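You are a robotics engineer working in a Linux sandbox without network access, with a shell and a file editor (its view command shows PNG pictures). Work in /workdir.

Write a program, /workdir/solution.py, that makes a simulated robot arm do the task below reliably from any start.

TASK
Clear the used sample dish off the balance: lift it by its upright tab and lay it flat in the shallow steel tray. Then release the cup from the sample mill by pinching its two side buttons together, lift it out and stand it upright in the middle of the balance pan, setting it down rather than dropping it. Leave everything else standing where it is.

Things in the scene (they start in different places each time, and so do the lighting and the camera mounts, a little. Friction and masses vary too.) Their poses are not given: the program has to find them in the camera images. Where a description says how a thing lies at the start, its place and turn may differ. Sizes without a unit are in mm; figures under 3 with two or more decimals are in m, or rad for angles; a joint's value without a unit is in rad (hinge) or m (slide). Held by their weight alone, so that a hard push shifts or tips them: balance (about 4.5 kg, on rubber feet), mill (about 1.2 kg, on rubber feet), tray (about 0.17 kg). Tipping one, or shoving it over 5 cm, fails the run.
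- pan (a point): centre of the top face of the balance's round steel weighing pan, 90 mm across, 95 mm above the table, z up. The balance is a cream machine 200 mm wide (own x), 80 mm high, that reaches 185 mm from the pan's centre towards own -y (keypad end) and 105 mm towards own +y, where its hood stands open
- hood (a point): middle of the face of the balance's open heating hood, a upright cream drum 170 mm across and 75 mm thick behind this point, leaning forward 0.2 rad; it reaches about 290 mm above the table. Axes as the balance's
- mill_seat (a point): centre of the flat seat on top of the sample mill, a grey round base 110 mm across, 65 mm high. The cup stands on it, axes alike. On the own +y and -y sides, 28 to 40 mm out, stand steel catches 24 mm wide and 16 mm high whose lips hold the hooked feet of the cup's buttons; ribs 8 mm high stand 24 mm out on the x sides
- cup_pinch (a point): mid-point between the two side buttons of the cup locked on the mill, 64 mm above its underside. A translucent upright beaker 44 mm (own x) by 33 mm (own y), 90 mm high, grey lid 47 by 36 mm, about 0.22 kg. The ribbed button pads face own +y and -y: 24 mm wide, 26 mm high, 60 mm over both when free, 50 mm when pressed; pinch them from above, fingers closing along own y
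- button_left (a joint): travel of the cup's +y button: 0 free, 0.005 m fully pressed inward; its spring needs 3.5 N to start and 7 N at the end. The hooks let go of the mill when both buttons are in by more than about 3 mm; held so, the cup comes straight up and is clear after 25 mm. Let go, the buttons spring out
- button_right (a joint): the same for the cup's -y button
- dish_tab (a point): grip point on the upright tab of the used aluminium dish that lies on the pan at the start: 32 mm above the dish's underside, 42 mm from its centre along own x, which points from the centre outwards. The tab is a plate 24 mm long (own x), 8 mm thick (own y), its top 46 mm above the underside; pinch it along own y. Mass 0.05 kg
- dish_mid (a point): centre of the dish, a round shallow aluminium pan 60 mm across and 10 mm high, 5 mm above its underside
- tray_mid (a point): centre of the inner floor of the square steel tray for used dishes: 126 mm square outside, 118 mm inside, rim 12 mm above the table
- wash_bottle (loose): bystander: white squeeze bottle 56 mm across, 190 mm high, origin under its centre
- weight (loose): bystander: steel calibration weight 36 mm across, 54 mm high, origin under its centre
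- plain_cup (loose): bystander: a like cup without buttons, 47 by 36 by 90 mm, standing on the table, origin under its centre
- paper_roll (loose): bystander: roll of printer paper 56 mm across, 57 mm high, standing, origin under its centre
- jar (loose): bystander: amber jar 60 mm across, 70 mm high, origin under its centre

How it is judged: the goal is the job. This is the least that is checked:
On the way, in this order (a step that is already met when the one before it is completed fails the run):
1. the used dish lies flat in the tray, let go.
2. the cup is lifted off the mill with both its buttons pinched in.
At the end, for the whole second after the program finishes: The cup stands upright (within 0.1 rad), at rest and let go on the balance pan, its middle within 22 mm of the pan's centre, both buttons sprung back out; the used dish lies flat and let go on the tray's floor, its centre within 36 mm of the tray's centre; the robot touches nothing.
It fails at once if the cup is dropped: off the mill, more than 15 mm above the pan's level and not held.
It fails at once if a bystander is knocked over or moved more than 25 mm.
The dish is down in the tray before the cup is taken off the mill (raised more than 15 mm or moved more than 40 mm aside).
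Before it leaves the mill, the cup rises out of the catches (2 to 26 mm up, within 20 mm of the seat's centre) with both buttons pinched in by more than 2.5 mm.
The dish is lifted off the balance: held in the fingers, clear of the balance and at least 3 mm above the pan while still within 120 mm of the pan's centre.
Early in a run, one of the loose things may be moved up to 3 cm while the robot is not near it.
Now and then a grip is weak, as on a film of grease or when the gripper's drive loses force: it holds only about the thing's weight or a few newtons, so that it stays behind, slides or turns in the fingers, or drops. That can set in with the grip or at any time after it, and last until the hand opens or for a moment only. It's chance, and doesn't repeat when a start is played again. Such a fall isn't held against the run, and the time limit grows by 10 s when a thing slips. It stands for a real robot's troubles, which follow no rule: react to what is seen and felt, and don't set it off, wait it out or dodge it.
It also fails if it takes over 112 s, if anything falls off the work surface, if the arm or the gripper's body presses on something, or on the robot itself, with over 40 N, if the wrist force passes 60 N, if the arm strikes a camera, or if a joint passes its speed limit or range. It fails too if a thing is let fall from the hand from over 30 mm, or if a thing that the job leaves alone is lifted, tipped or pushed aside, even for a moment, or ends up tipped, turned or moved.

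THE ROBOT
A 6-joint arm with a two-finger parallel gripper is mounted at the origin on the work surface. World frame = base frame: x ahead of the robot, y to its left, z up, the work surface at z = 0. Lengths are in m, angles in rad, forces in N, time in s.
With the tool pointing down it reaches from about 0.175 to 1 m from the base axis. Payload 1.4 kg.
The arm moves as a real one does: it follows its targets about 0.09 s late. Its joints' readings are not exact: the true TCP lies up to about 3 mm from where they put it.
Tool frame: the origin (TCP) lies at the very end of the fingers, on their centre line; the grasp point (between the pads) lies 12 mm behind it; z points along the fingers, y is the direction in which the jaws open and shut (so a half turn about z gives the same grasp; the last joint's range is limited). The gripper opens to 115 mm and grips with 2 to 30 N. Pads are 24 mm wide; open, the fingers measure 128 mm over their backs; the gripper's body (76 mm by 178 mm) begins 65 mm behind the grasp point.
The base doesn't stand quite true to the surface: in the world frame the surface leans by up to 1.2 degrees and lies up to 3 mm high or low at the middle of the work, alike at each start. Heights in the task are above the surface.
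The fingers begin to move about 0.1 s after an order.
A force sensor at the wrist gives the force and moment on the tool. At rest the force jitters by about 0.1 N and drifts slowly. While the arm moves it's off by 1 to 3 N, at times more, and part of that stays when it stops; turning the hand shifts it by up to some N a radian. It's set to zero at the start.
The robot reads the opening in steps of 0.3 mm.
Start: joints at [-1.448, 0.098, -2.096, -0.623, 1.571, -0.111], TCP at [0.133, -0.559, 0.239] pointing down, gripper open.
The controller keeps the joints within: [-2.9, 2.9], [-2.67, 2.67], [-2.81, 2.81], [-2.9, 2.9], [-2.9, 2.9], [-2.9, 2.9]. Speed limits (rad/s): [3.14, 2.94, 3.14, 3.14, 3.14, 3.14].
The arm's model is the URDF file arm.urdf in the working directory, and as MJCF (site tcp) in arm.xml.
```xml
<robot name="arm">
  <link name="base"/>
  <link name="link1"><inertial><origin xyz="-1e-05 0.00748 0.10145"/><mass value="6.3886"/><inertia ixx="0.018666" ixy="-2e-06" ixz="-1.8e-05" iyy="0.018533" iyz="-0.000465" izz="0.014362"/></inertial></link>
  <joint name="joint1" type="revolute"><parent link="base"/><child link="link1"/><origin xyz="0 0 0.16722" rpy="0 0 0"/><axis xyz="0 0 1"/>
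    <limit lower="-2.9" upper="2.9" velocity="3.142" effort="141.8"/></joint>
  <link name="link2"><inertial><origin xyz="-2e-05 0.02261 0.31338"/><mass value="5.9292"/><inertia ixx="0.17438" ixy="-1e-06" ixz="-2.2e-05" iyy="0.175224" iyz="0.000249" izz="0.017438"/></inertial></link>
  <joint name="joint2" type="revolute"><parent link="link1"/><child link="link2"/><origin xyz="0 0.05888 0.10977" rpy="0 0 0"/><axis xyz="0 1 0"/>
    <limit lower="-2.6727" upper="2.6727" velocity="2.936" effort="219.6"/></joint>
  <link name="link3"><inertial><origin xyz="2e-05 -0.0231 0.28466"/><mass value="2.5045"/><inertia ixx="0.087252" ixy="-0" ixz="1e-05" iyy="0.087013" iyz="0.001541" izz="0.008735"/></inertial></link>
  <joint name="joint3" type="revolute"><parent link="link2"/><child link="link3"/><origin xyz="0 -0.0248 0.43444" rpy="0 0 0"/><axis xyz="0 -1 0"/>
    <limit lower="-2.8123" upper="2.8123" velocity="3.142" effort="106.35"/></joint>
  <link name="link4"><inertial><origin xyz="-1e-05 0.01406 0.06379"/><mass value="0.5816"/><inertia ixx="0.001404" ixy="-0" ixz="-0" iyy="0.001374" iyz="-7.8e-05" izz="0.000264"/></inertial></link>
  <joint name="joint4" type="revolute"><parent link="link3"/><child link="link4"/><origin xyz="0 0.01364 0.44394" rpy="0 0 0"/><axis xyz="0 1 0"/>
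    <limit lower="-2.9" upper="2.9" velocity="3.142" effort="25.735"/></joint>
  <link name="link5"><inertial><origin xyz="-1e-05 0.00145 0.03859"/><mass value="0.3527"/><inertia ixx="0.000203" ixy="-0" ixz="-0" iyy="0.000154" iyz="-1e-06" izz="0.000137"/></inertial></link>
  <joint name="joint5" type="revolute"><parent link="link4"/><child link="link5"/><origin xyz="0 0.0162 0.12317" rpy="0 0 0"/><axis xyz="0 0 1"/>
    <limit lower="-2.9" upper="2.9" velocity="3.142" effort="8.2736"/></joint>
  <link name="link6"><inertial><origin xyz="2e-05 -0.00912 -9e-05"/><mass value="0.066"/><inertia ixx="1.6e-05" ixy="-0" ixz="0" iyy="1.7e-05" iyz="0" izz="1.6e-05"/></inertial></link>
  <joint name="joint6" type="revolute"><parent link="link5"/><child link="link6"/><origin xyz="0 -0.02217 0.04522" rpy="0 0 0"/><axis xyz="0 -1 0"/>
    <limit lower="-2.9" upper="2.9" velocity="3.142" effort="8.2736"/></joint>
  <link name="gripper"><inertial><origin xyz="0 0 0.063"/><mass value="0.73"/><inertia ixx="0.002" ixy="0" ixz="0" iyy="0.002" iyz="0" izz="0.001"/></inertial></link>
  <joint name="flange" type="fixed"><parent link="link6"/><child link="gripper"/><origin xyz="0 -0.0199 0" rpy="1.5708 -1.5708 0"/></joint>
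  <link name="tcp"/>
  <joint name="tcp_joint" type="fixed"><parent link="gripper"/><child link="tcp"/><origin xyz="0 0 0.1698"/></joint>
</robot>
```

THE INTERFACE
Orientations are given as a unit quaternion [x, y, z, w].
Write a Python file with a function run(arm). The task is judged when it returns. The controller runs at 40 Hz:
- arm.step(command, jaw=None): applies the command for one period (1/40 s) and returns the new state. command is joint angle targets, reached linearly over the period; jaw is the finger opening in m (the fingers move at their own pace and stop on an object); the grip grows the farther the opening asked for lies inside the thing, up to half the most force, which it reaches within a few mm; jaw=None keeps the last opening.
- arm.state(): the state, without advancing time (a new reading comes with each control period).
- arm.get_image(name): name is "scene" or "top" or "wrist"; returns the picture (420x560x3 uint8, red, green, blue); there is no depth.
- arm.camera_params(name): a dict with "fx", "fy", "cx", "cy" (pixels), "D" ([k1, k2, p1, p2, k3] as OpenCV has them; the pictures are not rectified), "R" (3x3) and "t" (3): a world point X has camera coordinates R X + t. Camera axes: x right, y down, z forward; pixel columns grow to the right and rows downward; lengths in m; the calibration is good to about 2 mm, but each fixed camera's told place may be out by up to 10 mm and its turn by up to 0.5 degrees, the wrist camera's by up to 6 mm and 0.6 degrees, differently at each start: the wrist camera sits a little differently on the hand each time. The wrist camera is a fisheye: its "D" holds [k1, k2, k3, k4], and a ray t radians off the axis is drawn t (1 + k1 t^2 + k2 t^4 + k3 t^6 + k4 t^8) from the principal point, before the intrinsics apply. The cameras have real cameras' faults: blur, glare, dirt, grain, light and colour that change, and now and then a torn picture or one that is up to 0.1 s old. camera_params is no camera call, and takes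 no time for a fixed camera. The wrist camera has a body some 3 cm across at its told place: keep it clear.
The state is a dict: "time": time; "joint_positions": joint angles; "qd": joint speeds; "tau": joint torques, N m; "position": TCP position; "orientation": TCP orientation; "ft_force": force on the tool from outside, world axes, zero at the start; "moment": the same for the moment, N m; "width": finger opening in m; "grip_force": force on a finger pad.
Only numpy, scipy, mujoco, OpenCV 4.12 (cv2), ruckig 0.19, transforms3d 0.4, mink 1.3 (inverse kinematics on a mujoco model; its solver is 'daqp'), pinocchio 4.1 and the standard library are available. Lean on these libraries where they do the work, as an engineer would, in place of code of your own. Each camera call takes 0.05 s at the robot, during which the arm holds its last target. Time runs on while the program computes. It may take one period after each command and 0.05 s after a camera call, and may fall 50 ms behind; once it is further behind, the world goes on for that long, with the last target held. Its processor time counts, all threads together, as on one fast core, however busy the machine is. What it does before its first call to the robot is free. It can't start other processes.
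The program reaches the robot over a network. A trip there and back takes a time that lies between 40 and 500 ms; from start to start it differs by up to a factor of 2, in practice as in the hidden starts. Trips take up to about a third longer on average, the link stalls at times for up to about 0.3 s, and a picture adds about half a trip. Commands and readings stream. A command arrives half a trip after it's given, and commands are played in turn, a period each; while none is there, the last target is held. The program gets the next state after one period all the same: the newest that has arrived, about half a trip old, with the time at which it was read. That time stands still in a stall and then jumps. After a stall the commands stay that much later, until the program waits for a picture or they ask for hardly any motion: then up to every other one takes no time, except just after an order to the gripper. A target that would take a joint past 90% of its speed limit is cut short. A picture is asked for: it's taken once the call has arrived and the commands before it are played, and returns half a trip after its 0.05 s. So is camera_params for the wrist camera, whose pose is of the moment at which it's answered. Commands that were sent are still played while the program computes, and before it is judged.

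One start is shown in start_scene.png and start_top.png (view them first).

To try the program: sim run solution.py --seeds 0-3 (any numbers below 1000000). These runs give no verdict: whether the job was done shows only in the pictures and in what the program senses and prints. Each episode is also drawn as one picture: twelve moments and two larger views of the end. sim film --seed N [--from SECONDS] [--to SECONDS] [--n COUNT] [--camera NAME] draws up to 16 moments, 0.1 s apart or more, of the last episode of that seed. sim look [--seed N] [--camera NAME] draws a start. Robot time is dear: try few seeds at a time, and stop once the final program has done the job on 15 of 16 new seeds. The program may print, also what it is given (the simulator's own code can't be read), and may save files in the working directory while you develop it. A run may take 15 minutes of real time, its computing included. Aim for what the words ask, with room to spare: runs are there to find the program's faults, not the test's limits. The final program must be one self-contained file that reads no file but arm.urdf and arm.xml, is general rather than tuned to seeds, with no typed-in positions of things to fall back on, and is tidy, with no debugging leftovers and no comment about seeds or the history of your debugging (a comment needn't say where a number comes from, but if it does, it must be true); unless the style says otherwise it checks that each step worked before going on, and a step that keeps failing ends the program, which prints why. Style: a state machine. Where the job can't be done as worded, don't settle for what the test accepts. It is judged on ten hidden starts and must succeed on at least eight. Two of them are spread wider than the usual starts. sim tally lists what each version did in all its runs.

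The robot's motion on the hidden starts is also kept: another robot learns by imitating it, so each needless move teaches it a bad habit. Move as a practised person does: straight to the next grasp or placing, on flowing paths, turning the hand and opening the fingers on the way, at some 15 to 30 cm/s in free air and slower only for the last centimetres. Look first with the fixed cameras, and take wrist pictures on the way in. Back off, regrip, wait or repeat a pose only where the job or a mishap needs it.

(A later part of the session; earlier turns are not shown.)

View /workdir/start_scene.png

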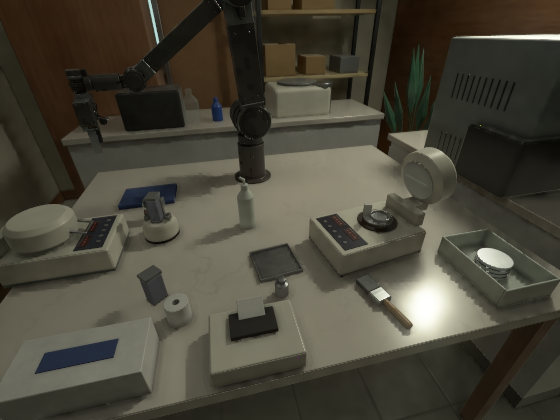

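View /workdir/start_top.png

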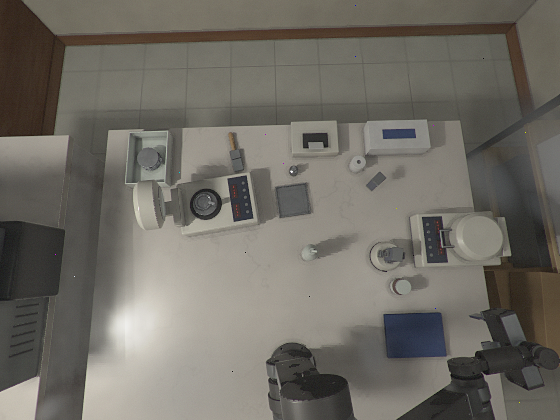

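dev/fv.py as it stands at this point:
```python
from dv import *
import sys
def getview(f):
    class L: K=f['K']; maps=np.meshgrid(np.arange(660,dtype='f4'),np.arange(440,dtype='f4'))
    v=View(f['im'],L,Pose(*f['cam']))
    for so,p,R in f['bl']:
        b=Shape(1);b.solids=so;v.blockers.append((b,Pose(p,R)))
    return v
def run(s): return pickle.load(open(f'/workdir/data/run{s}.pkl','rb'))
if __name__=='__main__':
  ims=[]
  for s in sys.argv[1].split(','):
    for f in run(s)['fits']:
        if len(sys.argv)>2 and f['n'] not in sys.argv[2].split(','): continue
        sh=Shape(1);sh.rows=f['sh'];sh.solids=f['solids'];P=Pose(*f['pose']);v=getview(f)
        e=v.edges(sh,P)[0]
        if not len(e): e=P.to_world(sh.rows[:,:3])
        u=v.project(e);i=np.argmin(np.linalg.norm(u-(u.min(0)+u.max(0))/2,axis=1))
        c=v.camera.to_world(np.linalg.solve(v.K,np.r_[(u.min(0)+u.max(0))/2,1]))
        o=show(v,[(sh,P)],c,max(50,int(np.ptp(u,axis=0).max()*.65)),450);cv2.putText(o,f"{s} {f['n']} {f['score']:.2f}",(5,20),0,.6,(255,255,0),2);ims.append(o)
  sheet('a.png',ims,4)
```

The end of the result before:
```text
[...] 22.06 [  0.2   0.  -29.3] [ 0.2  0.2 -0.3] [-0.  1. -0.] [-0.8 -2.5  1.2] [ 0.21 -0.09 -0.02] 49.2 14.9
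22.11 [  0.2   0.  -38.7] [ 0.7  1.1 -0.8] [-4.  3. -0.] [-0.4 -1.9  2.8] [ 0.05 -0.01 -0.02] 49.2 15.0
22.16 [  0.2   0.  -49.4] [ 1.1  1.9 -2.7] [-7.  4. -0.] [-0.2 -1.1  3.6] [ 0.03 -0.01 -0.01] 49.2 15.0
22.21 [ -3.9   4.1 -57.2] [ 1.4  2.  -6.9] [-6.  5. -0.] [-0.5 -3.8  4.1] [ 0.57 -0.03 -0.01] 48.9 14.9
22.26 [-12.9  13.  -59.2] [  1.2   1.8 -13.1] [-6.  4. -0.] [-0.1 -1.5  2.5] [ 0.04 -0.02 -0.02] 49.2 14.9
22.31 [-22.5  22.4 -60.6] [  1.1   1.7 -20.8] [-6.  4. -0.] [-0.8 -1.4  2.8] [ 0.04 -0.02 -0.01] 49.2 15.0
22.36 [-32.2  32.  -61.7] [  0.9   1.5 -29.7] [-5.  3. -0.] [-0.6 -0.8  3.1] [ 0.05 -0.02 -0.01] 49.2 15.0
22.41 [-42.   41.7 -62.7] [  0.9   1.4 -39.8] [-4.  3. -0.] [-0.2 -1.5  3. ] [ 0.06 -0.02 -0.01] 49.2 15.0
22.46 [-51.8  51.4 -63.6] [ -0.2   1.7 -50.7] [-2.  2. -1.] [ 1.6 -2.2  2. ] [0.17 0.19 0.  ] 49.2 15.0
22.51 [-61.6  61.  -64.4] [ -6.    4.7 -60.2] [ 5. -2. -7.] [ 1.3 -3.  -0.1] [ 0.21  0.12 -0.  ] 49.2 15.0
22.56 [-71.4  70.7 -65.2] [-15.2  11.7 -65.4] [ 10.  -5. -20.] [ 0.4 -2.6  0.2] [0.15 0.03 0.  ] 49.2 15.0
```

View /workdir/pics/part_0_13.png

```bash
cd /workdir/dev; cat > t9.py <<'E'
from fv import *
touch={3:.0008,5:.0012,0:-.0034,1:-.0025,13:-.0058,23:-.0037}
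Fs=[(s,[f for f in run(s)['fits'] if f['n']=='w tray'][0]) for s in touch]
Vs=[getview(f) for s,f in Fs]
def tr(x):
    s=Shape(4).box(x[0],x[0],(0,12),shade=DARK,side=0,crease=0,foot=x[4])
    if x[2]: s.mark(rectangle(x[1],x[1],12),EITHER,x[2])
    return s
for x in ([126,118,.6,0,1],[126,118,0,0,1],[124,118,0,0,1],[122,118,0,0,1],[120,118,0,0,1],[118,118,0,0,1],[126,118,1,0,1],[126,120,1,0,1],[124,116,1,0,1],[122,116,1,0,1],[122,114,1,0,1],[120,114,1,0,1]):
    r=[]
    for (s,f),v in zip(Fs,Vs):
        P=Pose(*f['pose']);g=find_near(tr(x),v,np.r_[P.p[:2],-.002],.009,yaws_around(P.yaw,.1,.05),.003);r.append(((g.pose.p[2]-P.p[2]-touch[s])*1e3,g.score))
    print(x,np.array(r).T.round(2).tolist())
# closed balance
out,log=pickle.load(open('../data/ex.pkl','rb'));d=load(3)
V=[mk(out[0]['im'],out[0]['p']),mk(d['wrist'][0],d['wrist_p']),mk(d['top'][0],d['top_p']),mk(d['scene'][0],d['scene_p'])]
K=Shape(6).mark(rectangle(172,(-170,-94),81),DARK);ims=[]
for v,h in zip(V,(200,170,70,70)):
    f=find_near(K,v,[.44,-.64,0],.05,yaws_around(np.pi,.1,.05),.003,depth=0);print(f.pose.p,f.pose.yaw,f.score)
    sh=Shape(6).drum((85,85),(81,160),solid=False,crease=1).box(70,(-120,-85),(120,130),solid=False,shade=BRIGHT).mark(rectangle(172,(-170,-94),81),DARK)
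    ims.append(show(v,[(sh,f.pose)],f.pose.to_world([0,-.08,.1]),h))
for v,h in zip(V[2:],(70,110)):
    sh=Shape(8).box((760,940),(-200,-30),(0,70),solid=False).box((765,900),(-550,-310),(0,70),solid=False)
    ims.append(show(v,[(sh,LEVEL)],[.83,-.22,.05],h))
sheet('a.png',ims,3)
E
python t9.py
```

View /workdir/dev/a.png

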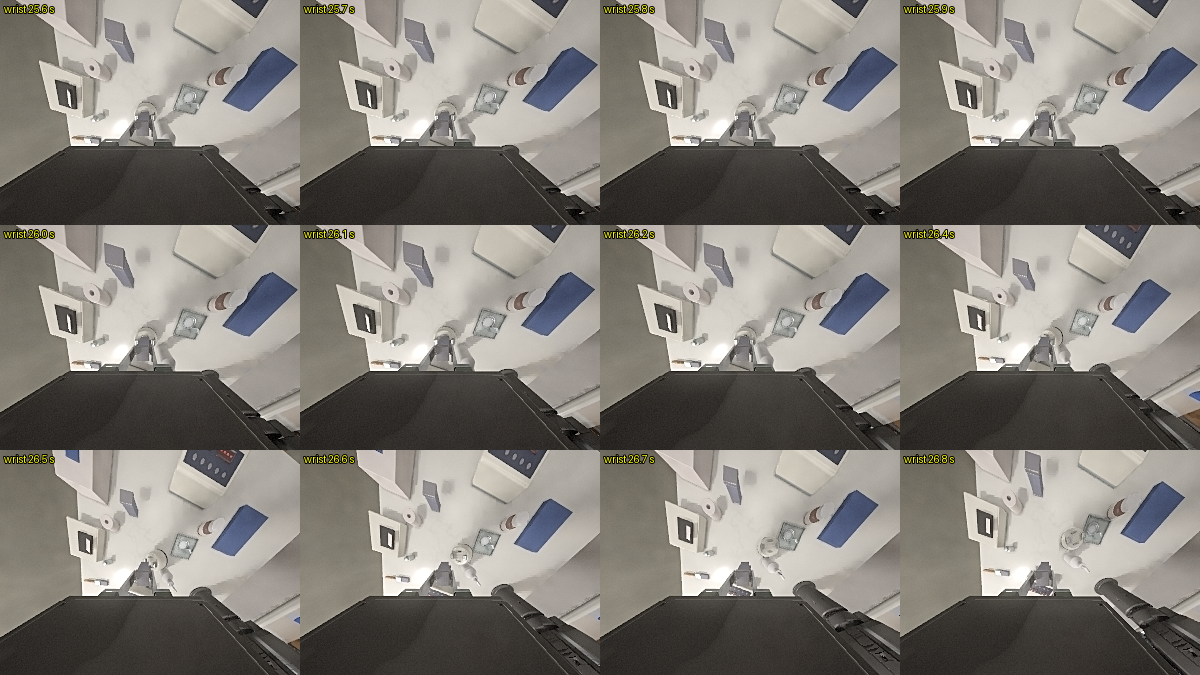

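```text
[126, 118, 0.6, 0, 1] [[-1.6, -1.26, 3.36, 2.49, -0.49, 3.74], [0.69, 0.64, 0.69, 0.85, 0.75, 0.75]]
[126, 118, 0, 0, 1] [[-0.85, -1.22, 5.51, 2.31, 0.13, 4.63], [0.85, 0.75, 0.75, 0.94, 0.8, 0.73]]
[124, 118, 0, 0, 1] [[2.29, 2.12, 1.46, 5.49, 2.79, 0.77], [0.85, 0.75, 0.75, 0.88, 0.8, 0.73]]
[122, 118, 0, 0, 1] [[-1.57, -2.98, 4.52, 8.81, 5.41, -3.0], [0.8, 0.71, 0.75, 0.88, 0.79, 0.9]]
[120, 118, 0, 0, 1] [[-4.44, 0.32, 6.55, -0.72, 3.34, 0.35], [0.95, 0.72, 0.72, 0.9, 0.74, 0.9]]
[118, 118, 0, 0, 1] [[-1.04, 3.81, 2.63, 2.7, 1.02, 3.73], [0.95, 0.72, 0.91, 0.9, 0.79, 0.9]]
[126, 118, 1, 0, 1] [[-1.59, -0.69, 3.07, 2.93, -0.98, 3.7], [0.66, 0.61, 0.71, 0.82, 0.75, 0.76]]
[126, 120, 1, 0, 1] [[-2.57, 1.33, 3.79, 1.84, -0.33, 2.31], [0.66, 0.52, 0.7, 0.8, 0.7, 0.6]]
[124, 116, 1, 0, 1] [[1.71, 0.08, -0.55, 6.32, 3.54, 0.65], [0.65, 0.7, 0.7, 0.82, 0.72, 0.72]]
[122, 116, 1, 0, 1] [[-2.14, 2.84, 4.68, 8.34, 3.18, 2.2], [0.7, 0.58, 0.69, 0.75, 0.68, 0.66]]
[122, 114, 1, 0, 1] [[-0.65, 3.63, 2.78, 2.8, -0.51, 3.92], [0.72, 0.7, 0.7, 0.81, 0.71, 0.71]]
[120, 114, 1, 0, 1] [[1.28, -0.39, 5.14, 5.77, 2.74, 0.56], [0.7, 0.6, 0.71, 0.78, 0.7, 0.73]]
[ 0.4453 -0.6668  0.    ] -3.1116699519028836 0.49210149909540263
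[ 0.4332 -0.6671  0.    ] 3.1364742259422638 0.556407322406551
[ 0.4409 -0.6755  0.    ] 3.141025768095784 0.8720229975803235
[ 0.4536 -0.6612  0.    ] -3.1311510907516955 0.7280936766024315
```

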